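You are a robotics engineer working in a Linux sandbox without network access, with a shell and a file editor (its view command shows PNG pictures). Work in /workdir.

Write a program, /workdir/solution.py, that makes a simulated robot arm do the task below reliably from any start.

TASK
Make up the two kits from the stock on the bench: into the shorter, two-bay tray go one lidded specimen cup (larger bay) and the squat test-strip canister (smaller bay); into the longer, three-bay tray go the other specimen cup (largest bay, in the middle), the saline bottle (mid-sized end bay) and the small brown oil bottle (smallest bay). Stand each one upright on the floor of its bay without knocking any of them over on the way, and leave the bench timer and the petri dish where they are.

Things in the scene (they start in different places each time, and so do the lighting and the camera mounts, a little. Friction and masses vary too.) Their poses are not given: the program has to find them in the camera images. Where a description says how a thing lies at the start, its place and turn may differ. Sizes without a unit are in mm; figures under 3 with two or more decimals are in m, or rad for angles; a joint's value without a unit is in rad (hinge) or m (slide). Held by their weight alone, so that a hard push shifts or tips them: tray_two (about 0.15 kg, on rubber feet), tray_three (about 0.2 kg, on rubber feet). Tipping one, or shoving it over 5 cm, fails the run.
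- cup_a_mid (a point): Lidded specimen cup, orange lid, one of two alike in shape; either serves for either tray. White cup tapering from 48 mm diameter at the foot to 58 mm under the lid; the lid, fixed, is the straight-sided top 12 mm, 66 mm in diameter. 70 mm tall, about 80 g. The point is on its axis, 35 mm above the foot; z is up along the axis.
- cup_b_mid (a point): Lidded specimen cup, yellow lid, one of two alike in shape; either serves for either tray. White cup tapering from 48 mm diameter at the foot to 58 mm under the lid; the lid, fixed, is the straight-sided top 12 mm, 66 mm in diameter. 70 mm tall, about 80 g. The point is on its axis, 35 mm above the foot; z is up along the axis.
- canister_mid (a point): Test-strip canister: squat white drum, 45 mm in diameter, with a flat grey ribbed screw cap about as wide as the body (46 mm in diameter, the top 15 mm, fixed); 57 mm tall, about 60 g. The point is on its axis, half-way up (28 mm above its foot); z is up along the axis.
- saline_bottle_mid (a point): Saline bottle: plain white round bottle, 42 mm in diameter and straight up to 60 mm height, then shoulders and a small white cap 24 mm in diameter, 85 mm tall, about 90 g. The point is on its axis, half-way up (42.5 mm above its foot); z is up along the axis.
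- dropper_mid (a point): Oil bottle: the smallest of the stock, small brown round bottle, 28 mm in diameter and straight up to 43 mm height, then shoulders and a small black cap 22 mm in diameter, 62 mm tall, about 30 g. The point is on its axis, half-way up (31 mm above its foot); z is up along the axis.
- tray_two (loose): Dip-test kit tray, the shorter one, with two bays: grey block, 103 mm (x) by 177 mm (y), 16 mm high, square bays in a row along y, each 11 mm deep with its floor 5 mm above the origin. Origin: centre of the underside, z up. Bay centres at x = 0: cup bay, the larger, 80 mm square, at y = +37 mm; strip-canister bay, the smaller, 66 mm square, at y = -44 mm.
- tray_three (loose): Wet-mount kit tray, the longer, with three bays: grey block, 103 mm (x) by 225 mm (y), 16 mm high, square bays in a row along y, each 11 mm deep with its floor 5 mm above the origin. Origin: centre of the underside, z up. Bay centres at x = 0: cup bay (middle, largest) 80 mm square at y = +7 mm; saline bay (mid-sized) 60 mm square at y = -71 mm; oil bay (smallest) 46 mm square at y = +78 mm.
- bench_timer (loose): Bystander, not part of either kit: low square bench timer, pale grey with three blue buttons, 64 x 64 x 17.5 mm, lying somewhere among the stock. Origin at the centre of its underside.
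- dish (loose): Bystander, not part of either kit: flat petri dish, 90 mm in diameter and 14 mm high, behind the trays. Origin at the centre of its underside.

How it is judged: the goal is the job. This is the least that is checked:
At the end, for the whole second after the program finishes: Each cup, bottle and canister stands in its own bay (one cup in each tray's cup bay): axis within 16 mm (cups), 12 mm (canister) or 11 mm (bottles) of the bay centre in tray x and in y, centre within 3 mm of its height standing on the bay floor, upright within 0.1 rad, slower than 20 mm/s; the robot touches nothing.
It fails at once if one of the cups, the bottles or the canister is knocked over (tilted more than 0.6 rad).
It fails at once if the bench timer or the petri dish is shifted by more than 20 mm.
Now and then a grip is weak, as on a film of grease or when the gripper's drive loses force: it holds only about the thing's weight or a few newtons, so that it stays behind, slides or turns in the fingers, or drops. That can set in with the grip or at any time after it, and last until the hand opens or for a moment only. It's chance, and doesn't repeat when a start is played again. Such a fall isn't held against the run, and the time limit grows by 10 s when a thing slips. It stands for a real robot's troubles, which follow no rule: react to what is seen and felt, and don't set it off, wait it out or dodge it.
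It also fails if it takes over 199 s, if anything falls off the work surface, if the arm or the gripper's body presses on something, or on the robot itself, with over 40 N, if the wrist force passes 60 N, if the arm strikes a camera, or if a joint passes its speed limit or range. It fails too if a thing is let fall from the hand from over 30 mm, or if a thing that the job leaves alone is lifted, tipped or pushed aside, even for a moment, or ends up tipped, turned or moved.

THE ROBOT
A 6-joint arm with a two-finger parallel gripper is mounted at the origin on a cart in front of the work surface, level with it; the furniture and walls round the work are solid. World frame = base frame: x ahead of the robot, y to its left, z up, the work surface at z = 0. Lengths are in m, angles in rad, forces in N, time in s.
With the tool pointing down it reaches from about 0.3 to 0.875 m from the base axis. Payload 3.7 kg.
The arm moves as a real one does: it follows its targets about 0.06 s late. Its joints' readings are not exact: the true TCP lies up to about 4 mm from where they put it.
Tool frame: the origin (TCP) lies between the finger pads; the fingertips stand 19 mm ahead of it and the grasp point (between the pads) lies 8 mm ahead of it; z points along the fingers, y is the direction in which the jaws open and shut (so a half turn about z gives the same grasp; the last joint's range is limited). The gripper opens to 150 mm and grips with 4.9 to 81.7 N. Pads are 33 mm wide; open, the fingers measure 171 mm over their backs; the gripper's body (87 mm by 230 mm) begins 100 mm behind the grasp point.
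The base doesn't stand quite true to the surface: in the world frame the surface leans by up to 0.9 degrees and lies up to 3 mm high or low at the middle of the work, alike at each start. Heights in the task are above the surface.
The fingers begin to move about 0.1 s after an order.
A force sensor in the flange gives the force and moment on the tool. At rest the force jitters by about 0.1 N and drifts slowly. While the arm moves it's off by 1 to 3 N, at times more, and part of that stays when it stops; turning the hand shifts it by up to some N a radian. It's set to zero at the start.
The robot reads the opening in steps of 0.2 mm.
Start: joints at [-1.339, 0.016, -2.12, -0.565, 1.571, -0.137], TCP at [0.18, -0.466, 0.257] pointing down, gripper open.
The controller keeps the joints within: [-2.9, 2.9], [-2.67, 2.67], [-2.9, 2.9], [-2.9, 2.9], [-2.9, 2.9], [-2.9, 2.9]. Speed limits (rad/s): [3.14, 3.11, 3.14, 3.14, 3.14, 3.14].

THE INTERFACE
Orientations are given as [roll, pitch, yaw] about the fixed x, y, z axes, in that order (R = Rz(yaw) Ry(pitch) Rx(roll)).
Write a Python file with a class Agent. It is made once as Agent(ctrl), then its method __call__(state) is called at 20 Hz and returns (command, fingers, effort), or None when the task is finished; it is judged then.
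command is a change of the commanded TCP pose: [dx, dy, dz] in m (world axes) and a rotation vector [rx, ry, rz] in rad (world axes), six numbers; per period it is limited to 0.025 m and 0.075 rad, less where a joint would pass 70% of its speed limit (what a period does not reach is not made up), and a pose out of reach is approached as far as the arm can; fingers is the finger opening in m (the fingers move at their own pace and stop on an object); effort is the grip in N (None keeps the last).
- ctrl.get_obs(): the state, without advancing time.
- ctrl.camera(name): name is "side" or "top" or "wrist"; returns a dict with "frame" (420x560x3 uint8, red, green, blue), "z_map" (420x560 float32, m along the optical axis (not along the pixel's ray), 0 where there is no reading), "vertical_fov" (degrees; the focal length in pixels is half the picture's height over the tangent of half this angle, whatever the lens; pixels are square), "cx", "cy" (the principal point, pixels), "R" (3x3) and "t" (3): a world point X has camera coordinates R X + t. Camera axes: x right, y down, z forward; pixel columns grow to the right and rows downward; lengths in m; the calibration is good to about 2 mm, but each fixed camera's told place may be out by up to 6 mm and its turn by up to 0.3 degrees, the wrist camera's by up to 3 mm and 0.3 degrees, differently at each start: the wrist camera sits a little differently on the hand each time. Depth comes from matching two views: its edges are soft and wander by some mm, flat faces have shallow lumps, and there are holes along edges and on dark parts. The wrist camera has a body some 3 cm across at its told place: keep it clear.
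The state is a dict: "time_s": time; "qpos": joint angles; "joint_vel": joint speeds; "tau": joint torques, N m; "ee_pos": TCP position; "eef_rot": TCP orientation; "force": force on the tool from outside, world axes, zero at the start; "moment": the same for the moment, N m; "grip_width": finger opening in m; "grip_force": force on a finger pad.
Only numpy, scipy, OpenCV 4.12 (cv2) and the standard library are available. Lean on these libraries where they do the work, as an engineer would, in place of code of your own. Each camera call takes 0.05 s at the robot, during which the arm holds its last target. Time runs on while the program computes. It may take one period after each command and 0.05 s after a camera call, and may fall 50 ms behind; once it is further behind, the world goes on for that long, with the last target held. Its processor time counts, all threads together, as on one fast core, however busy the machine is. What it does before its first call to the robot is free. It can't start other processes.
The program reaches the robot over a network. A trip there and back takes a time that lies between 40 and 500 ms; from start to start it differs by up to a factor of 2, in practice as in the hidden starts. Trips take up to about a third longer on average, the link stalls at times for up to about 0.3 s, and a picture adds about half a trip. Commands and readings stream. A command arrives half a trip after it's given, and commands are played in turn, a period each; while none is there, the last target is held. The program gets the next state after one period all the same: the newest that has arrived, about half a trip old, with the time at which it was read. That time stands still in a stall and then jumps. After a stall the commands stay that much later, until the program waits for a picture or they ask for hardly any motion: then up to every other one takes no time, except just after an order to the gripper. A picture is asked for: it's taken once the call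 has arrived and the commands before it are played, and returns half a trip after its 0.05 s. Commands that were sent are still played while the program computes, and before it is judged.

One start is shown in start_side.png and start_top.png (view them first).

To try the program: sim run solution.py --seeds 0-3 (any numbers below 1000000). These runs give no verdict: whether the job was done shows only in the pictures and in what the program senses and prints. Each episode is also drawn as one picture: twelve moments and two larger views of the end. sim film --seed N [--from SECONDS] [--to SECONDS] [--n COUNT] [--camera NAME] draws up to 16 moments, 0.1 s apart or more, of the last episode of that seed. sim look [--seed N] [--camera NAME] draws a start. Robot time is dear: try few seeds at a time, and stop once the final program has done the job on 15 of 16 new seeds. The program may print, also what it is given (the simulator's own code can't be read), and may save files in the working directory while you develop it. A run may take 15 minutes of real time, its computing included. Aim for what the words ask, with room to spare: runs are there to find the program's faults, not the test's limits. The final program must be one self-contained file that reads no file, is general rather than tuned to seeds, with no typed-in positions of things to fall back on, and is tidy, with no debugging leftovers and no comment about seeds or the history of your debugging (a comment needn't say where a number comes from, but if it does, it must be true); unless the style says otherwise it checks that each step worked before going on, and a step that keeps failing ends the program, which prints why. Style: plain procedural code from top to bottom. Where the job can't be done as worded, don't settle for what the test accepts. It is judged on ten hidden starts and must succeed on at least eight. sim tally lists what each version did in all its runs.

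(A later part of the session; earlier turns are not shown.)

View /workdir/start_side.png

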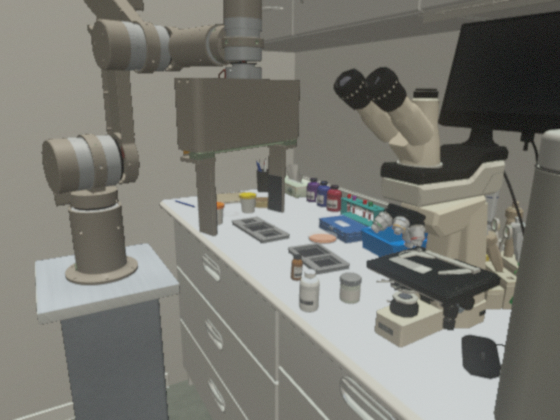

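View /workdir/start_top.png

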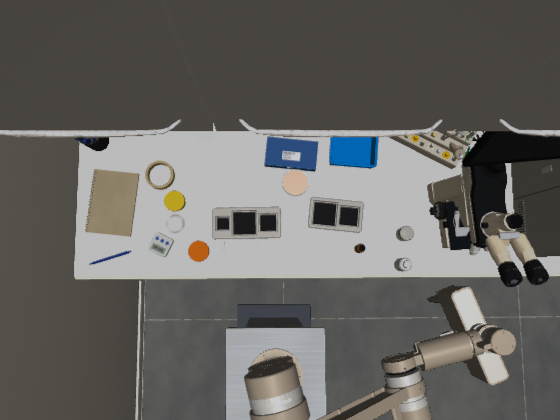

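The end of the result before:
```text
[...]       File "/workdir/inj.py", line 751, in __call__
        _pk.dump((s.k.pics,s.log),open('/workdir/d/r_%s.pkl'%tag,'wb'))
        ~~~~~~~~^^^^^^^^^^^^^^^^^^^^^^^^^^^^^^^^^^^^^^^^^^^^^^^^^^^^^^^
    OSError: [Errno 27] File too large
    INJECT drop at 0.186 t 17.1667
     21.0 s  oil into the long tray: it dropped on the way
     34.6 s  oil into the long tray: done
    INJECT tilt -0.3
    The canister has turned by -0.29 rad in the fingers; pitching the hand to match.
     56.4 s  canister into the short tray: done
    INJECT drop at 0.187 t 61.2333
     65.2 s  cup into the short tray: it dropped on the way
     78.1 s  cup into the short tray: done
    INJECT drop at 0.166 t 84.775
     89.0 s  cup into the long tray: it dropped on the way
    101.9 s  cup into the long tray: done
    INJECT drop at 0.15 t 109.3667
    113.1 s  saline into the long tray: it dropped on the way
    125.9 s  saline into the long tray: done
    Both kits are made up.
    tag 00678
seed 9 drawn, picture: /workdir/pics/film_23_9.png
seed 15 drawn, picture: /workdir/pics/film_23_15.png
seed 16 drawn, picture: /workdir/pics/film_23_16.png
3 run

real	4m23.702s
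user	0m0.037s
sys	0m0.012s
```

```bash
cd /workdir; cat solution.py | sed -n 1,330p
```

```bash
cd /workdir; cat solution.py | sed -n '331,$p'; awk 'length>120' solution.py
```

```text
"""Make up two kits: stand five round things in their bays in two trays.

The wrist camera is calibrated on the finger pads and then surveys the bench. Each thing is taken
by its lid or cap and carried low, round the other things, so that if it slips it falls clear of
the fingers and only a short way. Every grip, carry and set-down is checked, and redone if need be.

The procedures are generators that yield one command per control period. Lengths are in m.
"""
from types import SimpleNamespace as Record

import cv2
import numpy as np
from scipy import ndimage, sparse
from scipy.optimize import least_squares
from scipy.sparse.csgraph import dijkstra
from scipy.spatial import KDTree
from scipy.spatial.transform import Rotation

# The stock: height, greatest radius, and diameter of the lid or cap.
KINDS = {
    "cup": Record(height=0.070, radius=0.033, cap=0.066),
    "canister": Record(height=0.057, radius=0.023, cap=0.046),
    "saline": Record(height=0.085, radius=0.021, cap=0.024),
    "oil": Record(height=0.062, radius=0.014, cap=0.022),
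}
# The trays: length, and for each bay its kind, place along the tray and side.
TRAYS = {
    "short tray": Record(length=0.177, bays=[("cup", 0.037, 0.080), ("canister", -0.044, 0.066)]),
    "long tray": Record(length=0.225, bays=[("cup", 0.007, 0.080), ("saline", -0.071, 0.060),
                                            ("oil", 0.078, 0.046)]),
}
TRAY_WIDTH, TRAY_HEIGHT, BAY_FLOOR = 0.103, 0.016, 0.005

# The hand, in the tool frame.
FINGERTIP = 0.019
PAD_HALF_WIDTH = 0.0165
PAD_UPPER_END = -0.0468
FINGER_THICKNESS = 0.013
BODY_HALF_SIZE = np.array([0.044, 0.115])
CAMERA_AHEAD, CAMERA_RADIUS = 0.070, 0.022
FULL_OPENING = 0.150
MAX_YAW = 1.7               # keeps the last joint in range all over the bench
MIN_REACH = 0.385           # keeps the elbow in range with the hand low
CLEAR_OF_PARKED_ARM = 0.33  # x beyond which the arm does not reach at the start

PERIOD = 0.05
TRAVEL_SPEED, CARRY_SPEED, VERTICAL_SPEED = 0.30, 0.14, 0.09
CREEP_SPEED, TOUCH_SPEED = 0.006, 0.0015
TURN_SPEED, PITCH_SPEED = 1.1, 0.4
GRIP_FORCE = 15.0
TOUCH_FORCE, CRASH_FORCE = 2.5, 45.0
GRIP_DEPTH = 0.012          # fingertips below the top of the thing
FINGER_GAP = 0.012          # between each open finger and the lid
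CARRY_CLEARANCE = 0.012     # between a carried thing's foot and what it passes over
HOVER_HEIGHT = 0.135        # of the TCP; the fingertips clear all the stock
BODY_BAND, WRIST_BAND = (0.12, 0.37), (0.12, 0.56)      # heights they sweep, at or below hovering
SEATED_OFFSET, SEATED_HEIGHT = 0.007, 0.003
MAX_SLIDE, MAX_TILT = 0.005, 0.13       # in the fingers, before it is put right
MAX_TRIES = 5
LAST_CHECK_TIME = 165.0     # s; after this there is no time to look the finished kits over again
SURVEY_POINTS = [(0.42, y, 0.27) for y in np.linspace(-0.32, 0.32, 5)]

# The grid on which the bench is mapped.
CELL = 0.004
GRID_ORIGIN = np.array([0.28, -0.52])
GRID_SHAPE = (100, 260)
GRID = GRID_ORIGIN + CELL * np.moveaxis(np.indices(GRID_SHAPE), 0, -1)

cv2.setNumThreads(1)


class Failure(Exception):
    """The job cannot go on."""


# ---------------------------------------------------------------- geometry

def distance(a, b):
    return np.linalg.norm(np.subtract(a, b), axis=-1)


def turn(xy, angle):
    c, s = np.cos(angle), np.sin(angle)
    return np.asarray(xy) @ np.array([[c, s], [-s, c]])


def box_distance(xy, half_size):
    """Signed distance from a rectangle centred on the origin."""
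    d = np.abs(xy) - half_size
    return np.linalg.norm(np.maximum(d, 0), axis=-1) + np.minimum(d.max(axis=-1), 0)


def plane_z(plane, xy):
    return np.asarray(xy) @ plane[:2] + plane[2]


def fit_plane(points, plane, bands):
    """Refit z = ax + by + c to the points within each band in turn. Returns it and its points."""
    for band in bands:
        near = points[np.abs(points[:, 2] - plane_z(plane, points[:, :2])) < band]
        plane = np.linalg.lstsq(np.c_[near[:, :2], np.ones(len(near))], near[:, 2], rcond=None)[0]
    return plane, near


def cell_of(xy):
    cell = np.rint((np.asarray(xy) - GRID_ORIGIN) / CELL).astype(int)
    return tuple(np.clip(cell, 0, np.array(GRID_SHAPE) - 1).T)


def disc(radius):
    return cv2.getStructuringElement(cv2.MORPH_ELLIPSE, (2 * round(radius / CELL) + 1,) * 2)


def attitude(yaw, pitch):
    """The hand pointing down, turned by yaw and then pitched about the line of its jaws."""
    return Rotation.from_euler("ZXY", [yaw, np.pi, pitch])


def tool_axes(state):
    return Rotation.from_euler("xyz", state["eef_rot"]).as_matrix()


# ---------------------------------------------------------------- seeing

def unproject(shot):
    """World points of a picture, and the masks of those with a reading and those off depth edges."""
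    depth = cv2.medianBlur(shot["z_map"], 3)
    rows, cols = np.indices(depth.shape, dtype=np.float32)
    focal = depth.shape[0] / 2 / np.tan(np.radians(shot["vertical_fov"]) / 2)
    seen = np.dstack([(cols - shot["cx"]) * depth / focal, (rows - shot["cy"]) * depth / focal, depth])
    step = cv2.morphologyEx(depth, cv2.MORPH_GRADIENT, np.ones((3, 3), np.uint8))
    return (seen - shot["t"]) @ shot["R"], depth > 0, step < 0.03 * depth


def calibrate_wrist_camera(robot):
    """Find the shift, in the tool frame, that puts the open fingers where they are known to be."""
    points, valid, _ = unproject(robot.ctrl.camera("wrist"))
    state = robot.ctrl.get_obs()
    x, y, z = ((points[valid] - state["ee_pos"]) @ tool_axes(state)).T
    half = state["grip_width"] / 2
    shifts = []
    for side in (1, -1):
        along = (z > -0.07) & (z < 0)
        face = along & (np.abs(side * y - half) < 0.008) & (np.abs(x) < 0.011)
        if face.sum() < 200:
            raise Failure("the wrist camera does not show the finger pads")
        # The pad stands proud of the finger, so the inner face has a step where the pad ends.
        pad, _, end = least_squares(
            lambda p: p[0] + p[1] / (1 + np.exp((z[face] - p[2]) / 0.0007)) - side * y[face],
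            [half, 0.0025, PAD_UPPER_END], loss="soft_l1", f_scale=0.0004, x_scale=0.001).x
        front = along & (np.abs(side * y - pad - 0.006) < 0.003) & (np.abs(x - PAD_HALF_WIDTH) < 0.008)
        shifts.append([PAD_HALF_WIDTH - np.median(x[front]), side * (half - pad), PAD_UPPER_END - end])
    robot.camera_shift = np.mean(shifts, axis=0)
    if not np.all(np.abs(robot.camera_shift) < 0.008):
        raise Failure("the wrist camera's calibration is not credible")


def look(robot, bench):
    """Take a wrist picture: points, their heights above the bench, and what the hand hides."""
    shot = robot.ctrl.camera("wrist")
    state = robot.state = robot.ctrl.get_obs()
    axes = tool_axes(state)
    points, valid, sound = unproject(shot)
    points += axes @ robot.camera_shift
    in_tool = (points - state["ee_pos"]) @ axes
    hand = (valid & (in_tool[..., 2] < FINGERTIP + 0.003)).astype(np.uint8)
    hand = cv2.dilate(hand, np.ones((11, 11), np.uint8)) > 0
    # The bench is the lowest broad surface near the known plane, even where flat things cover most of it.
    sample = points[sound & ~hand][::13]
    above = sample[:, 2] - plane_z(bench.plane, sample[:, :2])
    lowest = np.percentile(above[np.abs(above) < 0.015], 15)
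    plane, _ = fit_plane(sample, bench.plane + [0, 0, lowest], (0.004, 0.003, 0.002, 0.002))
    edge = cv2.dilate(hand.astype(np.uint8), np.ones((5, 5), np.uint8), borderValue=1,
                      borderType=cv2.BORDER_CONSTANT) > 0
    keep = valid & ~hand
    points = points[keep]
    return Record(points=points, height=points[:, 2] - plane_z(plane, points[:, :2]), plane=plane,
                  sound=sound[keep], edge=edge[keep], brightness=shot["frame"][keep].max(axis=1),
                  in_tool=in_tool[valid], eye=(-shot["t"] @ shot["R"])[:2])


def find_obstacles(points, band):
    """Search tree of the places where something reaches into a band of heights."""
    inside = (points[:, 2] > band[0]) & (points[:, 2] < band[1])
    cells, counts = np.unique(np.rint(points[inside, :2] / 0.008), axis=0, return_counts=True)
    return KDTree(cells[counts >= 3] * 0.008)


def take_overview(robot, bench):
    """From the top camera: the bench's rough plane and the tall things the hand must keep clear of."""
    points, _, sound = unproject(robot.ctrl.camera("top"))
    points = points[sound & (points[..., 0] > CLEAR_OF_PARKED_ARM)]
    bench.plane, _ = fit_plane(points, np.zeros(3), (0.02, 0.008, 0.004, 0.003))
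    bench.body_obstacles = find_obstacles(points, BODY_BAND)
    bench.wrist_obstacles = find_obstacles(points, WRIST_BAND)


def find_stock(view):
    """Tell the standing things by the size, height and shade of their round tops."""
    white = np.median(view.brightness[np.abs(view.height) < 0.003])
    index = np.flatnonzero((view.height > 0.044) & (view.height < 0.115))
    if len(index) == 0:
        return []
    cells = np.rint(view.points[index, :2] / 0.002).astype(int)
    cells = tuple((cells - cells.min(axis=0)).T)
    counts = np.zeros((cells[0].max() + 1, cells[1].max() + 1), int)
    np.add.at(counts, cells, 1)
    labels = ndimage.label(counts >= 2, np.ones((3, 3)))[0][cells]
    found = []
    for label in np.flatnonzero(np.bincount(labels) > 80):
        blob = index[labels == label]
        if label == 0:
            continue
        points = view.points[blob]
        level = np.array([0, 0, np.sort(points[:, 2])[-30]])
        plane, face = fit_plane(points, level, (0.004, 0.002, 0.002, 0.002, 0.002))
        if len(face) < 40:
            continue
        hull = cv2.convexHull(face[:, :2].astype(np.float32) * 1000)
        centre, radius = cv2.minEnclosingCircle(hull)
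        xy, radius = np.array(centre) / 1000, radius / 1000
        roundness = cv2.contourArea(hull) / 1e6 / (np.pi * radius ** 2)
        top = plane_z(plane, xy)
        on_top = blob[np.abs(points[:, 2] - top) < 0.004]
        if roundness < 0.55 or len(on_top) == 0:
            continue
        dark = np.median(view.brightness[on_top]) < 0.4 * white
        name = "cup" if radius > 0.028 else "canister" if radius > 0.018 else "oil" if dark else "saline"
        foot = top - plane_z(view.plane, xy) - KINDS[name].height
        if abs(2 * radius - KINDS[name].cap) < 0.009 and -0.009 < foot < TRAY_HEIGHT + 0.006:
            found.append(Record(kind=name, xy=xy, top=top, foot=foot, lean=plane[:2] - view.plane[:2],
                                doubt=distance(xy, view.eye) + view.edge[on_top].any()))
    return found


def find_held(view, kind):
    """The held thing's top centre in the tool frame and its tilt between the pads; None if it is gone."""
    x, y, z = view.in_tool.T
    radius = KINDS[kind].cap / 2
    between = (np.abs(y) < radius - 0.003) & (np.abs(x) < radius + 0.012) & (np.abs(z - 0.01) < 0.035)
    middle = between & (np.hypot(x, y) < 0.6 * radius) & (z < FINGERTIP)
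    if middle.sum() < 20:
        return None
    plane, _ = fit_plane(view.in_tool[middle], np.array([0, 0, np.median(z[middle])]), (0.015, 0.003))
    plane, face = fit_plane(view.in_tool[between], plane, (0.0015, 0.0015))
    centre = [np.percentile(face[:, 0], [1, 99]).mean(), 0]
    return Record(top=np.r_[centre, plane_z(plane, centre)], tilt=np.arctan(plane[0]))


def tray_relief(name, xy, softness=0.001):
    """Height of a tray at places given in its own frame, with softened edges."""
    def inside(centre, width, length):
        return 0.5 - 0.5 * np.tanh(box_distance(xy - [0, centre], [width / 2, length / 2]) / (2 * softness))
    bays = sum(inside(centre, side, side) for _, centre, side in TRAYS[name].bays)
    return TRAY_HEIGHT * inside(0, TRAY_WIDTH, TRAYS[name].length) - (TRAY_HEIGHT - BAY_FLOOR) * bays


def match_tray(name, ground):
    """Rough pose (x, y, yaw) of a tray: the best match of its relief with the height map."""
    relief = cv2.blur(np.clip(ground, 0, TRAY_HEIGHT), (3, 3))[::2, ::2]
    patch = 2 * CELL * (np.moveaxis(np.indices((35, 35)), 0, -1) - 17)
    best = (np.inf, None)
    for yaw in np.radians(np.arange(-180, 180, 5)):
        local = turn(patch, -yaw)
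        mask = box_distance(local, [TRAY_WIDTH / 2, TRAYS[name].length / 2]) < 0.012
        weight, model = mask / mask.sum(), tray_relief(name, local, 0.003)
        error = (cv2.filter2D(relief ** 2, -1, weight, borderType=cv2.BORDER_CONSTANT)
                 - 2 * cv2.filter2D(relief, -1, weight * model, borderType=cv2.BORDER_CONSTANT)
                 + np.sum(weight * model ** 2))
        if error.min() < best[0]:
            best = (error.min(), np.r_[GRID[::2, ::2].reshape(-1, 2)[error.argmin()], yaw])
    return best[1]


def fit_tray(name, pose, views, stock):
    """Refine a tray's pose on the views' points; None if they do not show the tray there."""
    xy = np.vstack([view.points[::3, :2] for view in views])
    height = np.concatenate([view.height[::3] for view in views])
    outside = box_distance(turn(xy - pose[:2], -pose[2]), [TRAY_WIDTH / 2, TRAYS[name].length / 2])
    use = (outside < 0.015) & (height < TRAY_HEIGHT + 0.005)
    xy, height = xy[use], height[use]
    for thing in stock:
        use = distance(xy, thing.xy) > KINDS[thing.kind].radius + 0.005
        xy, height = xy[use], height[use]
    if len(xy) < 600:
        return None
    stride = 1 + len(xy) // 5000
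    xy, height = xy[::stride], height[::stride]
    fit = least_squares(lambda p: tray_relief(name, turn(xy - p[:2], -p[2])) - height, pose,
                        loss="soft_l1", f_scale=0.002, x_scale=[0.001, 0.001, 0.01], ftol=1e-4)
    return fit.x if np.mean(np.abs(fit.fun) < 0.004) > 0.8 else None


def map_bench(bench, views):
    """Work out the bench's plane, its stock, its height map and the trays from the survey views."""
    points = np.vstack([view.points[view.sound][::2] for view in views])
    height = np.concatenate([view.height[view.sound][::2] for view in views])
    bench.plane, _ = fit_plane(points[::10], views[0].plane, (0.01, 0.004, 0.002))

    bench.stock = []
    for thing in sorted((t for view in views for t in find_stock(view)), key=lambda t: t.doubt):
        in_reach = np.all((thing.xy > GRID[0, 0]) & (thing.xy < GRID[-1, -1]))
        if in_reach and all(distance(thing.xy, other.xy) > 0.03 for other in bench.stock):
            bench.stock.append(thing)

    use = (height > -0.01) & np.all((points[:, :2] > GRID[0, 0]) & (points[:, :2] < GRID[-1, -1]), axis=1)
    points, height = points[use, :2], height[use]
    for thing in bench.stock:       # the stock moves, so it is left out of the height map
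        own = (distance(points, thing.xy) < KINDS[thing.kind].radius + 0.012) & (height > TRAY_HEIGHT + 0.004)
        height[own] = 0
    cells = np.ravel_multi_index(cell_of(points), GRID_SHAPE)
    count = np.bincount(cells, minlength=np.prod(GRID_SHAPE)).reshape(GRID_SHAPE)
    total = np.bincount(cells, height, minlength=count.size).reshape(GRID_SHAPE)
    nearest_seen = ndimage.distance_transform_edt(count == 0, return_distances=False, return_indices=True)
    ground = (total / np.maximum(count, 1))[tuple(nearest_seen)].astype(np.float32)
    for thing in bench.stock:
        ground[distance(GRID, thing.xy) < KINDS[thing.kind].radius + 0.004] = BAY_FLOOR * (thing.foot > 0.003)
    # How far each cell is from the edge of the bench, or of what was seen of it.
    seen = np.pad(cv2.medianBlur((count > 0).astype(np.uint8), 3), 20)
    seen = cv2.morphologyEx(seen, cv2.MORPH_CLOSE, disc(0.04))
    bench.inland = CELL * ndimage.distance_transform_edt(seen)[20:-20, 20:-20]

    for name in TRAYS:
        pose = fit_tray(name, match_tray(name, ground), views, bench.stock)
        if pose is None:
            raise Failure(f"the {name} was not found")
        bench.trays[name] = pose
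    ground[tray_cells(bench, 0.006) & (ground < TRAY_HEIGHT + 0.006)] = 0
    bench.clutter = cv2.medianBlur(ground, 3)
```

```text

def tray_cells(bench, margin):
    return np.any([box_distance(turn(GRID - pose[:2], -pose[2]), [TRAY_WIDTH / 2, TRAYS[name].length / 2]) < margin
                   for name, pose in bench.trays.items()], axis=0)


def update_thing(thing, view, within):
    """Take over the view's nearest sighting of the thing. Returns whether there is one."""
    seen = [t for t in find_stock(view) if t.kind == thing.kind and distance(t.xy, thing.xy) < within]
    if seen:
        vars(thing).update(vars(min(seen, key=lambda t: distance(t.xy, thing.xy))))
    return bool(seen)


# ---------------------------------------------------------------- planning

def bay_centre(bench, bay):
    pose = bench.trays[bay.tray]
    return pose[:2] + turn([0, bay.offset], pose[2])


def is_seated(bench, thing, bay):
    offset = turn(thing.xy - bay_centre(bench, bay), -bench.trays[bay.tray][2])
    return (thing.kind == bay.kind and np.abs(offset).max() < SEATED_OFFSET
            and abs(thing.foot - BAY_FLOOR) < SEATED_HEIGHT)


def empty_bays(bench):
    return [bay for bay in bench.bays if not any(is_seated(bench, thing, bay) for thing in bench.stock)]


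def others(bench, thing):
    return [other for other in bench.stock if other is not thing]


def room_to_turn(bench, xy):
    return bench.wrist_obstacles.query(xy)[0] > np.hypot(*BODY_HALF_SIZE) + 0.03


def body_room(bench, xy, yaw):
    """Clearance of the gripper's body and the camera with the hand at xy."""
    near = bench.body_obstacles.data[bench.body_obstacles.query_ball_point(xy, 0.18)]
    near = turn(near - xy, -yaw)
    return np.minimum(box_distance(near, BODY_HALF_SIZE),
                      distance(near, [CAMERA_AHEAD, 0]) - CAMERA_RADIUS).min(initial=0.05)


def plan_carry(bench, thing, goal):
    """The safest way to carry the thing: its path, the height for its foot, and the cost."""
    kind = KINDS[thing.kind]
    reach = np.hypot(kind.cap / 2 + FINGER_THICKNESS, PAD_HALF_WIDTH)
    clutter = cv2.dilate(bench.clutter, disc(kind.radius + 0.004))
    below = np.maximum(clutter, TRAY_HEIGHT)
    cost = 1 + 3.0 * tray_cells(bench, kind.radius + 0.012)
    cost += 6 * (cv2.dilate(bench.clutter, disc(kind.radius + 0.02)) > 0.006) + 10 * (clutter > 0.006)
    cost += 10 * (bench.inland < kind.radius + 0.03) + 1000 * (bench.inland < kind.radius + 0.004)
    cost += 50 * (distance(GRID, 0) < MIN_REACH)
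    # Never nearer to tall things than the hand can turn in, or than it is when it grips.
    room = bench.wrist_obstacles.query(GRID)[0]
    cost += 30 * np.clip(1 - room / 0.17, 0, 1) + 1000 * (room < min(0.16, room[cell_of(thing.xy)] - 0.004))
    for other in others(bench, thing):
        gap = distance(GRID, other.xy) - KINDS[other.kind].radius - reach
        cost += 15 * np.clip(1 - gap / 0.03, 0, 1) ** 2
        below[gap < 0.002] = np.maximum(below[gap < 0.002], other.foot + KINDS[other.kind].height)
    cost += 300 * (below > 0.025)

    nodes = np.arange(cost.size).reshape(GRID_SHAPE)
    inner = nodes[2:-2, 2:-2].ravel()
    hops = [(0, 1), (1, 0), (1, 1), (1, -1), (1, 2), (1, -2), (2, 1), (2, -1)]
    starts = np.tile(inner, len(hops))
    ends = np.concatenate([inner + i * GRID_SHAPE[1] + j for i, j in hops])
    lengths = np.repeat(CELL * distance(hops, 0), len(inner))
    weights = lengths * (cost.ravel()[starts] + cost.ravel()[ends]) / 2
    graph = sparse.csr_matrix((weights, (starts, ends)), shape=(cost.size,) * 2)
    total, previous = dijkstra(graph, directed=False, indices=nodes[cell_of(goal)], return_predecessors=True)
    route = [nodes[cell_of(thing.xy)]]
    while previous[route[-1]] >= 0:
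        route.append(previous[route[-1]])
    path = np.vstack([thing.xy, GRID.reshape(-1, 2)[route[1:-1]], goal])
    return Record(path=path, foot=below.ravel()[route].max() + CARRY_CLEARANCE, cost=total[route[0]])


def missing_kinds(bench):
    """The kinds of which fewer are seen standing than the kits need."""
    return [kind for kind in KINDS
            if sum(thing.kind == kind for thing in bench.stock) < sum(bay.kind == kind for bay in bench.bays)]


def choose_job(robot, bench):
    """The cheapest pair of a loose thing and an empty bay for it."""
    loose = [t for t in bench.stock if not any(is_seated(bench, t, bay) for bay in bench.bays)]
    jobs = [(thing, bay) for bay in empty_bays(bench) for thing in loose if thing.kind == bay.kind]
    costs = [plan_carry(bench, thing, bay_centre(bench, bay)).cost + 0.3 * distance(robot.target[:2], thing.xy)
             for thing, bay in jobs]
    return jobs[np.argmin(costs)]


def choose_yaw(bench, thing, xy, yaw_now, lean=(0, 0)):
    """The hand's turn at xy that leaves the most room round the fingers, body and camera."""
    finger = np.array([0, KINDS[thing.kind].cap / 2 + FINGER_GAP + FINGER_THICKNESS / 2])
    best = (-np.inf, None)
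    for yaw in np.r_[yaw_now, np.linspace(-MAX_YAW, MAX_YAW, 35)]:
        room = body_room(bench, xy, yaw)
        finger_room = min([box_distance(np.abs(turn(other.xy - xy, -yaw)) - finger,
                                        [PAD_HALF_WIDTH, FINGER_THICKNESS / 2]) - KINDS[other.kind].radius
                           for other in others(bench, thing)] + [0.02])
        score = room + finger_room - 0.003 * abs(yaw - yaw_now)
        if np.hypot(*lean) > 0.15:      # closing the jaws along its lean sets a thing straight
            score -= 0.02 * abs(turn(lean, -yaw)[0]) / np.hypot(*lean)
        if room > 0.008 and finger_room > 0.002 and score > best[0]:
            best = (score, yaw)
    if best[1] is None:
        raise Failure(f"there is no room for the hand round the {thing.kind}")
    return best[1]


# ---------------------------------------------------------------- moving

def step(robot, change=(0, 0, 0, 0, 0)):
    """One period: change the commanded x, y, z, yaw and pitch."""
    before, robot.target = robot.target, robot.target + change
    rotation = attitude(*robot.target[3:]) * attitude(*before[3:]).inv()
    yield np.r_[change[:3], rotation.as_rotvec()], robot.opening, GRIP_FORCE
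    if np.linalg.norm(robot.state["force"]) > CRASH_FORCE:
        raise Failure("the hand has run into something")
    if robot.held_width is not None and not has_dropped(robot):
        robot.last_held_at = robot.state["ee_pos"][:2]


def has_dropped(robot):
    return robot.held_width is not None and robot.state["grip_width"] < robot.held_width - 0.004


def settle(robot, tolerance):
    """Wait for the arm to reach its target and come to rest."""
    for waited in range(60):
        error = distance(robot.state["ee_pos"], robot.target[:3])
        if waited >= 2 and np.abs(robot.state["joint_vel"]).max() < 0.03 and error < tolerance:
            return
        if waited >= 25 and error < 0.003:
            return
        yield from step(robot)
    raise Failure(f"the arm stays {error * 1000:.0f} mm from its target")


def follow(robot, poses, speed, tolerance=0.002):
    """Move smoothly through poses, given as far as they change; stop early if the load is dropped."""
    poses = np.vstack([robot.target] + [np.r_[pose, robot.target[len(pose):]] for pose in poses])
    legs = np.abs(np.diff(poses, axis=0))
    times = np.max([distance(legs[:, :3], 0) / speed, legs[:, 3] / TURN_SPEED, legs[:, 4] / PITCH_SPEED], axis=0)
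    times = np.r_[0, np.cumsum(times)]
    ticks = np.linspace(0, times[-1], int(times[-1] / PERIOD) + 2)
    ramp = np.hanning(12)[1:-1]
    changes = np.column_stack([np.convolve(np.diff(np.interp(ticks, times, axis)), ramp / ramp.sum())
                               for axis in poses.T])
    for change in changes:
        if has_dropped(robot):
            for share in (0.7, 0.4, 0.15):
                yield from step(robot, share * change)
            break
        yield from step(robot, change)
    yield from settle(robot, tolerance)


def move_to(robot, xy, z, speed, tolerance=0.002):
    yield from follow(robot, [[*xy, z]], speed, tolerance)


def turn_progress(bench, path):
    """How far along a turn is at each point of a path: all of it falls in the last open stretch."""
    stretch, count = ndimage.label(room_to_turn(bench, path))
    legs = distance(path[1:], path[:-1]) * (stretch[1:] == count) * (stretch[:-1] == count)
    return np.cumsum(legs + 1e-9) / np.sum(legs + 1e-9)


def fly_to(robot, bench, xy, z, yaw):
    """Take the empty hand to a place, by way of open space if it needs that to turn."""
    start = robot.target
    path = np.linspace(start[:2], xy, 41)
    if abs(yaw - start[3]) > 0.05 and not room_to_turn(bench, path).any():
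        via = min((p[:2] for p in SURVEY_POINTS if room_to_turn(bench, p[:2])), key=lambda p: distance(p, xy))
        path = np.vstack([np.linspace(start[:2], via, 21), np.linspace(via, xy, 21)])
    rest = start[2:4] + np.outer(turn_progress(bench, path), [z, yaw] - start[2:4])
    yield from follow(robot, np.c_[path[1:], rest], TRAVEL_SPEED)


def pitch_to(robot, pitch):
    yield from follow(robot, [[*robot.target[:4], pitch]], VERTICAL_SPEED)


def open_fingers(robot, opening):
    robot.opening, robot.held_width = opening, None
    for _ in range(60):
        if abs(robot.state["grip_width"] - opening) < 0.002:
            return
        yield from step(robot)
    raise Failure("the fingers do not open")


def close_fingers(robot):
    """Close until the fingers have stood still for a moment. Returns their opening."""
    start, robot.opening = robot.opening, 0.0
    width, since = start, robot.state["time_s"]
    for _ in range(60):
        yield from step(robot)
        if abs(robot.state["grip_width"] - width) > 0.0005:
            width, since = robot.state["grip_width"], robot.state["time_s"]
        elif width < start - 0.003 and robot.state["time_s"] - since > 0.2:
            break
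    return robot.state["grip_width"]


def lower_to_touch(robot, expected_z):
    """Creep down until the load is felt to stand, or is lost, or is well past where it should stand."""
    readings = [robot.state["force"][2]]
    while robot.target[2] > expected_z - 0.003 and not has_dropped(robot):
        if robot.state["force"][2] - np.median(readings[-40:]) > TOUCH_FORCE:
            break
        readings.append(robot.state["force"][2])
        speed = CREEP_SPEED if robot.target[2] > expected_z + 0.001 else TOUCH_SPEED
        yield from step(robot, (0, 0, -speed * PERIOD, 0, 0))
    # The readings lag the commands, so take back what was commanded beyond the point of contact.
    overshoot = max(robot.state["ee_pos"][2] - robot.target[2] - 0.0003, 0)
    yield from step(robot, (0, 0, overshoot, 0, 0))


# ---------------------------------------------------------------- the job

def survey(robot, bench):
    """Look along the whole bench from its nearer end and map it; twice, if any stock is not found."""
    robot.opening = FULL_OPENING
    for _ in range(2):
        views = []
        for x, y, z in SURVEY_POINTS[::1 if robot.target[1] < 0 else -1]:
            yield from fly_to(robot, bench, (x, y), z, 0.0)
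            views.append(look(robot, bench))
        map_bench(bench, views)
        if not missing_kinds(bench):
            return
    raise Failure(f"not found standing on the bench: {', '.join(missing_kinds(bench))}")


def holding_z(foot_z, kind):
    """Height of the TCP when a thing gripped as planned has its foot at foot_z."""
    return foot_z + KINDS[kind].height - GRIP_DEPTH + FINGERTIP


def let_go(robot, bench, thing):
    """Open the fingers, rise clear of the stock and point straight down again."""
    yield from open_fingers(robot, KINDS[thing.kind].cap + 2 * FINGER_GAP)
    xy = robot.target[:2]
    yield from move_to(robot, xy, max(robot.target[2], plane_z(bench.plane, xy) + HOVER_HEIGHT), VERTICAL_SPEED)
    if abs(robot.target[4]) > 0.001:
        yield from pitch_to(robot, 0.0)


def pick(robot, bench, thing, bay):
    """Grip the thing and lift it. Returns the planned carry, and what went wrong if anything did."""
    kind = KINDS[thing.kind]
    robot.opening = kind.cap + 2 * FINGER_GAP
    for _ in range(3):
        yaw = choose_yaw(bench, thing, thing.xy, robot.target[3], thing.lean)
        yield from fly_to(robot, bench, thing.xy, plane_z(bench.plane, thing.xy) + HOVER_HEIGHT, yaw)
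        yield from open_fingers(robot, robot.opening)
        if not update_thing(thing, look(robot, bench), 0.04):
            return None, "it is not where it was last seen"
        if distance(thing.xy, robot.target[:2]) < 0.008:
            break
    else:
        return None, "its place keeps changing"
    carry = plan_carry(bench, thing, bay_centre(bench, bay))

    grip_z = thing.top - GRIP_DEPTH + FINGERTIP
    yield from follow(robot, [[*thing.xy, grip_z + 0.025], [*thing.xy, grip_z]], VERTICAL_SPEED, 0.001)
    width = yield from close_fingers(robot)
    if abs(width - kind.cap) > 0.005:
        return None, f"the fingers closed to {width * 1000:.0f} mm"
    robot.held_width, robot.last_held_at = width, thing.xy

    lift_z = holding_z(plane_z(bench.plane, thing.xy) + max(carry.foot, thing.foot + 0.005), thing.kind)
    yield from move_to(robot, thing.xy, lift_z, VERTICAL_SPEED)
    held = find_held(look(robot, bench), thing.kind)
    if has_dropped(robot):
        return None, "it stayed behind"
    slide = held.top[2] - (FINGERTIP - GRIP_DEPTH) if held else GRIP_DEPTH
    if slide > MAX_SLIDE:
        yield from lower_to_touch(robot, grip_z + slide)
        return None, "it slid in the fingers"
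    return carry, None


def place(robot, bench, thing, bay, carry):
    """Carry the held thing to its bay and stand it there. Returns what went wrong, if anything."""
    yaw = choose_yaw(bench, thing, bay_centre(bench, bay), robot.target[3])
    heights = holding_z(plane_z(bench.plane, carry.path) + carry.foot, thing.kind)
    yaws = robot.target[3] + (yaw - robot.target[3]) * np.r_[0, turn_progress(bench, carry.path)]
    yield from follow(robot, np.c_[carry.path, heights, yaws], CARRY_SPEED)
    thing.xy = robot.last_held_at
    if has_dropped(robot):
        return "it dropped on the way"

    view = look(robot, bench)
    held = find_held(view, thing.kind)
    if held and abs(held.tilt) > MAX_TILT:
        print(f"The {thing.kind} has turned by {held.tilt:.2f} rad in the fingers; pitching the hand to match.")
        yield from pitch_to(robot, held.tilt)
        view = look(robot, bench)
        held = find_held(view, thing.kind)
    if held is None:
        return "it is no longer in the fingers"
    pose = fit_tray(bay.tray, bench.trays[bay.tray], [view], bench.stock)
    if pose is not None:
        bench.trays[bay.tray] = pose

    thing.xy = bay_centre(bench, bay)
    top = np.r_[thing.xy, plane_z(view.plane, thing.xy) + BAY_FLOOR + KINDS[thing.kind].height]
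    standing = top - attitude(*robot.target[3:]).apply(held.top)
    # Go briskly only as far as fingers that snap shut on losing the thing would stay above its top.
    ready_z = top[2] + FINGERTIP + PAD_HALF_WIDTH * abs(robot.target[4]) + 0.004
    yield from follow(robot, [[*standing[:2], robot.target[2]], [*standing[:2], ready_z]], VERTICAL_SPEED)
    yield from lower_to_touch(robot, standing[2])
    return "it dropped over the bay" if has_dropped(robot) else None


def fill_bay(robot, bench, thing, bay):
    """One try at standing the thing in the bay, ending with a look at where it really is."""
    carry, trouble = yield from pick(robot, bench, thing, bay)
    if not trouble:
        trouble = yield from place(robot, bench, thing, bay, carry)
    yield from let_go(robot, bench, thing)
    if distance(thing.xy, robot.target[:2]) > 0.015:
        yield from move_to(robot, thing.xy, robot.target[2], TRAVEL_SPEED)
    if not update_thing(thing, look(robot, bench), 0.04):
        yield from survey(robot, bench)
        return trouble or "it was not seen after the release"
    if is_seated(bench, thing, bay):
        return None
    return trouble or "it does not stand in the middle of the bay's floor"


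def make_kits(robot):
    bays = [Record(tray=name, kind=kind, offset=offset, tries=0)
            for name, tray in TRAYS.items() for kind, offset, _ in tray.bays]
    bench = Record(bays=bays, trays={})
    take_overview(robot, bench)
    calibrate_wrist_camera(robot)
    # Swing in towards the base's side of the bench before going over it.
    yield from move_to(robot, (0.30, SURVEY_POINTS[0][1]), SURVEY_POINTS[0][2], TRAVEL_SPEED, 0.01)
    yield from survey(robot, bench)

    while empty_bays(bench):
        thing, bay = choose_job(robot, bench)
        trouble = yield from fill_bay(robot, bench, thing, bay)
        print(f"{robot.state['time_s']:5.1f} s  {bay.kind} into the {bay.tray}: {trouble or 'done'}")
        bay.tries += 1
        if trouble and bay.tries >= MAX_TRIES:
            raise Failure(f"{MAX_TRIES} tries at the {bay.kind} failed, the last because {trouble}")
        if not empty_bays(bench) and robot.state["time_s"] < LAST_CHECK_TIME:
            yield from survey(robot, bench)
    print("Both kits are made up.")


class Agent:
    def __init__(self, ctrl):
        self.robot = Record(ctrl=ctrl, state=None, target=None, opening=FULL_OPENING, held_width=None)
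        self.job = make_kits(self.robot)

    def __call__(self, state):
        self.robot.state = state
        if self.robot.target is None:
            self.robot.target = np.r_[state["ee_pos"], state["eef_rot"][2], 0]
        try:
            return next(self.job, None)
        except Failure as failure:
            print(f"Stopped: {failure}.")
            return None
```

```bash
cd /workdir; python3 - <<'E'
s=open('solution.py').read()
def rep(a,b,n=1):
    global s
    assert s.count(a)==n,(a,s.count(a))
    s=s.replace(a,b)
rep("    step = cv2.morphologyEx(depth","    jump = cv2.morphologyEx(depth"); rep("step < 0.03 * depth","jump < 0.03 * depth")
rep('''    for label in np.flatnonzero(np.bincount(labels) > 80):
        blob = index[labels == label]
        if label == 0:
            continue
''','''    for label in 1 + np.flatnonzero(np.bincount(labels)[1:] > 80):
        blob = index[labels == label]
''')
rep("SEATED_OFFSET, SEATED_HEIGHT = 0.007, 0.003","SEATED_OFFSET, SEATED_HEIGHT = 0.007, 0.003             # errors allowed for a thing in its bay")
rep("MAX_SLIDE, MAX_TILT = 0.005, 0.13       #","MAX_SLIDE, MAX_TILT = 0.005, 0.13                       #")
rep("# s; after this there is no time to look the finished kits over again","# s; after this a last survey of the finished kits could overrun")
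rep("Take a wrist picture: points, their heights above the bench, and what the hand hides.","Take a wrist picture: its points other than the hand's, and their heights above the bench.")
rep('''            found.append(Record(kind=name''','''            # A sighting is doubted the more obliquely it is seen, and most if it is partly hidden.
            found.append(Record(kind=name''')
rep("Move smoothly through poses, given as far as they change; stop early if the load is dropped.","Move smoothly through poses (x, y, z[, yaw[, pitch]]); stop early if the load is dropped.")
open('solution.py','w').write(s)
t=s.replace("doubt=distance(xy","m=(2*radius,roundness,len(face),np.median(view.brightness[on_top])/white),doubt=distance(xy")
open('tmp_s.py','w').write(t)
E
cat > mg.py <<'E'
import pickle,glob,numpy as np
from tmp_s import *
class Fake:
    def camera(s,n): return s.c
    def get_obs(s): return s.c['st']
M={k:[] for k in KINDS}
for fn in sorted(glob.glob('d/r_*')):
    try: pics,log=pickle.load(open(fn,'rb'))
    except Exception: continue
    f=Fake(); r=Record(ctrl=f); b=Record(trays={}); f.c=pics[0]; take_overview(r,b); f.c=pics[1]; calibrate_wrist_camera(r)
    V=[]
    for c in pics[2:]: f.c=c; V.append(look(r,b))
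    map_bench(b,V[:5]); S=[t for v in V[:5] for t in find_stock(v)]
    print(fn,r.camera_shift.round(4),[(s.kind,int(sum(distance(s.xy,t.xy)<.01 for t in S))) for s in b.stock])
    for v in V:
        for t in find_stock(v):
            if t.doubt<0.2: M[t.kind].append(t.m)
np.set_printoptions(precision=3,suppress=True)
for k in M: print(k,len(M[k]),np.min(M[k],0),np.max(M[k],0))
E
python3 mg.py
```

```text
d/r_03908.pkl [ 0.001   0.0028 -0.0029] [('cup', 2), ('oil', 3), ('cup', 2), ('saline', 2), ('canister', 3)]
d/r_09197.pkl [ 0.0007  0.0003 -0.0008] [('canister', 2), ('oil', 2), ('saline', 2), ('cup', 2), ('cup', 3)]
d/r_13816.pkl [-0.0013  0.0012  0.0002] [('cup', 2), ('cup', 2), ('canister', 2), ('saline', 3), ('oil', 2)]
d/r_14488.pkl [-0.0002  0.0017 -0.0012] [('cup', 3), ('canister', 2), ('saline', 2), ('cup', 3), ('oil', 2)]
d/r_18560.pkl [-0.0011  0.0008 -0.0037] [('oil', 2), ('saline', 3), ('canister', 2), ('cup', 1), ('cup', 2)]
d/r_34177.pkl [ 0.0017 -0.     -0.0025] [('cup', 2), ('saline', 3), ('cup', 3), ('canister', 2), ('oil', 3)]
d/r_36122.pkl [-0.0005 -0.0007  0.    ] [('cup', 2), ('saline', 2), ('cup', 2), ('canister', 2), ('oil', 3)]
d/r_45943.pkl [-0.0006  0.0008  0.0002] [('canister', 2), ('cup', 2), ('cup', 3), ('oil', 1), ('saline', 3)]
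d/r_52475.pkl [-0.0027  0.0002 -0.0023] [('cup', 2), ('cup', 2), ('saline', 2), ('oil', 1), ('canister', 2)]
d/r_87767.pkl [ 0.0003  0.002  -0.001 ] [('saline', 2), ('cup', 2), ('canister', 2), ('cup', 3), ('oil', 3)]
d/r_88287.pkl [-0.0003 -0.      0.0006] [('cup', 2), ('canister', 2), ('saline', 3), ('cup', 3), ('oil', 1)]
cup 122 [   0.064    0.86  1821.       0.924] [   0.067    0.961 7839.       1.056]
canister 66 [  0.043   0.852 718.      0.428] [   0.047    0.95  3895.       0.814]
saline 63 [  0.022   0.784 220.      0.981] [  0.025   0.928 941.      1.023]
oil 67 [  0.019   0.677 114.      0.068] [  0.022   0.913 877.      0.326]
```

```bash
cd /workdir; sed -i 's/< 0.4 \* white/< 0.65 * white/' solution.py; rm tmp_s.py; sim run solution.py --seeds 100-107
```

```text
seed 100: ran (99.56 s, 3.94 s of it while the program computed)
  peaks (forces smoothed over 0.04 s; joint_speed as a share of its limit): {'wrist_N': 9.48, 'joint_speed': 0.48}
  printed:
     26.0 s  oil into the long tray: done
     40.2 s  saline into the long tray: done
     55.6 s  cup into the short tray: done
     72.8 s  canister into the short tray: done
     89.0 s  cup into the long tray: done
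    Both kits are made up.
seed 101: ran (110.32 s, 4.6 s of it while the program computed)
  peaks (forces smoothed over 0.04 s; joint_speed as a share of its limit): {'wrist_N': 12.84, 'joint_speed': 0.47}
  printed:
     30.3 s  saline into the long tray: done
     46.8 s  cup into the short tray: done
     65.8 s  oil into the long tray: done
     80.4 s  cup into the long tray: done
     98.5 s  canister into the short tray: done
    Both kits are made up.
seed 102: ran (109.77 s, 4.84 s of it while the program computed)
  peaks (forces smoothed over 0.04 s; joint_speed as a share of its limit): {'wrist_N': 10.61, 'joint_speed': 0.3}
  printed:
     20.3 s  oil into the long tray: it stayed behind
     34.0 s  oil into the long tray: done
     49.4 s  canister into the short tray: done
     63.3 s  cup into the long tray: done
     80.8 s  saline into the long tray: done
     98.2 s  cup into the short tray: done
    Both kits are made up.
seed 103: ran (108.67 s, 4.35 s of it while the program computed)
  peaks (forces smoothed over 0.04 s; joint_speed as a share of its limit): {'wrist_N': 10.76, 'joint_speed': 0.44}
  printed:
     27.1 s  oil into the long tray: done
     42.6 s  cup into the short tray: done
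     59.1 s  canister into the short tray: done
     76.9 s  saline into the long tray: done
     96.3 s  cup into the long tray: done
    Both kits are made up.
seed 104: ran (112.22 s, 4.32 s of it while the program computed)
  peaks (forces smoothed over 0.04 s; joint_speed as a share of its limit): {'wrist_N': 14.7, 'joint_speed': 0.3}
  printed:
     27.0 s  cup into the short tray: done
     45.5 s  cup into the long tray: done
     63.5 s  saline into the long tray: done
     81.8 s  canister into the short tray: done
    100.2 s  oil into the long tray: done
    Both kits are made up.
seed 105: ran (120.58 s, 3.85 s of it while the program computed)
  peaks (forces smoothed over 0.04 s; joint_speed as a share of its limit): {'wrist_N': 12.04, 'joint_speed': 0.49}
  printed:
     31.3 s  canister into the short tray: done
     39.9 s  cup into the long tray: it stayed behind
     54.3 s  cup into the long tray: done
     73.5 s  saline into the long tray: done
     89.8 s  cup into the short tray: done
    108.9 s  oil into the long tray: done
    Both kits are made up.
seed 106: ran (110.82 s, 3.88 s of it while the program computed)
  peaks (forces smoothed over 0.04 s; joint_speed as a share of its limit): {'wrist_N': 9.79, 'joint_speed': 0.5}
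  printed:
     29.3 s  cup into the short tray: done
     47.2 s  oil into the long tray: done
     64.6 s  canister into the short tray: done
     82.4 s  saline into the long tray: done
     99.8 s  cup into the long tray: done
    Both kits are made up.
seed 107: ran (108.52 s, 4.8 s of it while the program computed)
  peaks (forces smoothed over 0.04 s; joint_speed as a share of its limit): {'wrist_N': 8.69, 'joint_speed': 0.44}
  printed:
     27.8 s  cup into the short tray: done
     44.5 s  canister into the short tray: done
     60.9 s  oil into the long tray: done
     79.6 s  saline into the long tray: done
     97.3 s  cup into the long tray: done
    Both kits are made up.
seed 100 drawn, picture: /workdir/pics/film_31_100.png
seed 101 drawn, picture: /workdir/pics/film_31_101.png
seed 102 drawn, picture: /workdir/pics/film_31_102.png
seed 103 drawn, picture: /workdir/pics/film_31_103.png
seed 104 drawn, picture: /workdir/pics/film_31_104.png
seed 105 drawn, picture: /workdir/pics/film_31_105.png
seed 106 drawn, picture: /workdir/pics/film_31_106.png
seed 107 drawn, picture: /workdir/pics/film_31_107.png
8 run
```

```bash
cd /workdir; sim run solution.py --seeds 108-115 | grep -v drawn; sim tally | tail -3; python3 - <<'E'
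import cv2,glob,numpy as np
ims=[]
for s in range(100,116):
    im=cv2.imread(sorted(glob.glob('pics/film_*_%d.png'%s))[-1])[675+130:675+320,600+80:600+520]
    im=cv2.resize(im,None,fx=1.4,fy=1.4); cv2.putText(im,str(s),(5,20),0,.7,(0,0,255),2); ims.append(im)
ims+= [ims[0]*0]*2
cv2.imwrite('a.png',np.vstack([np.hstack(ims[i:i+3]) for i in range(0,18,3)]))
E
```

View /workdir/a.png

```text
seed 108: ran (104.26 s, 3.16 s of it while the program computed)
  peaks (forces smoothed over 0.04 s; joint_speed as a share of its limit): {'wrist_N': 9.46, 'joint_speed': 0.3}
  printed:
     26.9 s  cup into the short tray: done
     43.3 s  oil into the long tray: done
     61.4 s  canister into the short tray: done
     78.2 s  saline into the long tray: done
     93.7 s  cup into the long tray: done
    Both kits are made up.
seed 109: ran (114.55 s, 4.64 s of it while the program computed)
  peaks (forces smoothed over 0.04 s; joint_speed as a share of its limit): {'wrist_N': 8.23, 'joint_speed': 0.49}
  printed:
     22.0 s  saline into the long tray: it stayed behind
     36.0 s  saline into the long tray: done
     51.9 s  canister into the short tray: done
     69.6 s  oil into the long tray: done
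     86.4 s  cup into the short tray: done
    102.6 s  cup into the long tray: done
    Both kits are made up.
seed 110: ran (103.26 s, 3.91 s of it while the program computed)
  peaks (forces smoothed over 0.04 s; joint_speed as a share of its limit): {'wrist_N': 13.48, 'joint_speed': 0.46}
  printed:
     26.7 s  cup into the long tray: done
     41.6 s  oil into the long tray: done
     57.7 s  cup into the short tray: done
     75.0 s  canister into the short tray: done
     91.7 s  saline into the long tray: done
    Both kits are made up.
seed 111: ran (113.59 s, 4.26 s of it while the program computed)
  peaks (forces smoothed over 0.04 s; joint_speed as a share of its limit): {'wrist_N': 9.33, 'joint_speed': 0.43}
  printed:
     30.2 s  cup into the long tray: done
     48.3 s  canister into the short tray: done
     65.8 s  oil into the long tray: done
     83.4 s  saline into the long tray: done
    101.4 s  cup into the short tray: done
    Both kits are made up.
seed 112: ran (108.87 s, 3.07 s of it while the program computed)
  peaks (forces smoothed over 0.04 s; joint_speed as a share of its limit): {'wrist_N': 10.06, 'joint_speed': 0.3}
  printed:
     29.1 s  canister into the short tray: done
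     45.6 s  cup into the long tray: done
     62.0 s  oil into the long tray: done
     80.4 s  saline into the long tray: done
     97.9 s  cup into the short tray: done
    Both kits are made up.
seed 113: ran (105.48 s, 2.88 s of it while the program computed)
  peaks (forces smoothed over 0.04 s; joint_speed as a share of its limit): {'wrist_N': 14.32, 'joint_speed': 0.48}
  printed:
     26.5 s  cup into the short tray: done
     41.6 s  cup into the long tray: done
     58.6 s  canister into the short tray: done
     75.4 s  saline into the long tray: done
     94.0 s  oil into the long tray: done
    Both kits are made up.
seed 114: ran (114.68 s, 2.65 s of it while the program computed)
  peaks (forces smoothed over 0.04 s; joint_speed as a share of its limit): {'wrist_N': 9.57, 'joint_speed': 0.33}
  printed:
     26.8 s  cup into the long tray: done
     42.9 s  canister into the short tray: done
     59.0 s  saline into the long tray: done
     67.1 s  cup into the short tray: it stayed behind
     83.5 s  cup into the short tray: done
    103.3 s  oil into the long tray: done
    Both kits are made up.
seed 115: ran (123.0 s, 3.5 s of it while the program computed)
  peaks (forces smoothed over 0.04 s; joint_speed as a share of its limit): {'wrist_N': 11.71, 'joint_speed': 0.49}
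  printed:
     30.4 s  saline into the long tray: done
     39.3 s  cup into the short tray: it stayed behind
     54.2 s  cup into the short tray: done
     72.6 s  canister into the short tray: done
     89.2 s  cup into the long tray: done
    111.0 s  oil into the long tray: done
    Both kits are made up.
8 run
version 6, inj.py: 4 runs, on seeds 9,12-14; peak wrist force 27 N, highest fall 14 mm, largest shift of a thing to be left alone 0 mm
version 7, inj.py: 3 runs, on seeds 9,15-16; peak wrist force 11 N, highest fall 19 mm, largest shift of a thing to be left alone 0 mm
version 8, solution.py as it stands: 16 runs, on seeds 100-115; peak wrist force 15 N, highest fall 1 mm, largest shift of a thing to be left alone 0 mm
```

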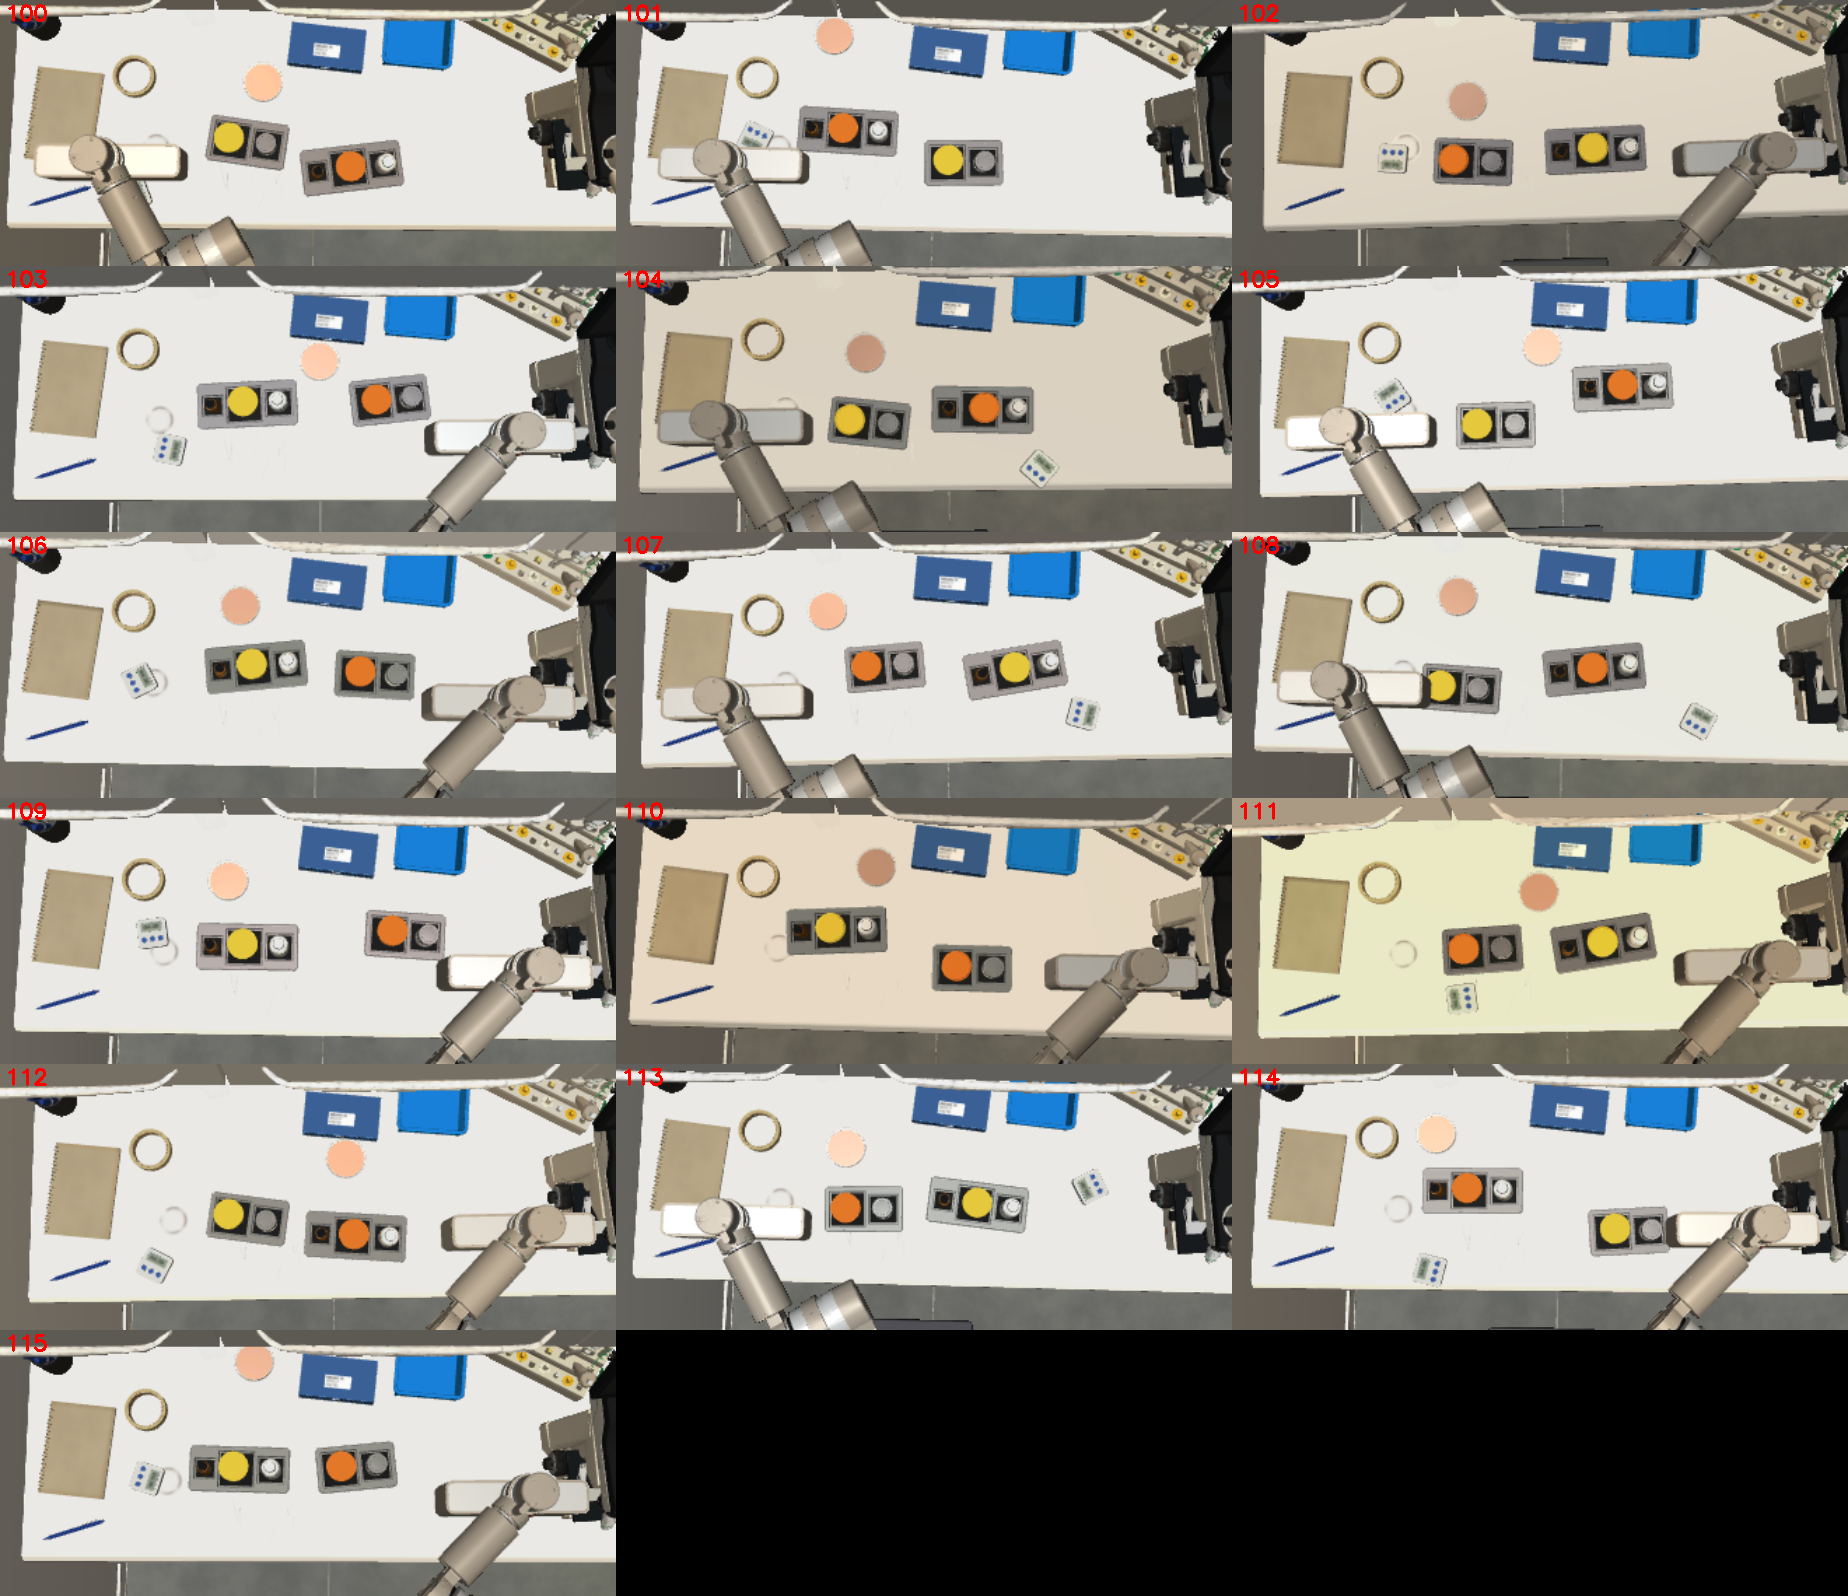

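```bash
cd /workdir; rm -rf d __pycache__ a.png b.png an.py dev.py inj.py inject.py m.py m2.py m3.py m4.py mg.py off.py plan.py probe?.py sh.py tail.py viz.py; ls; sim tally | tail -1
```

```text
pics
solution.py
start_side.png
start_top.png
version 8, solution.py as it stands: 16 runs, on seeds 100-115; peak wrist force 15 N, highest fall 1 mm, largest shift of a thing to be left alone 0 mm
```

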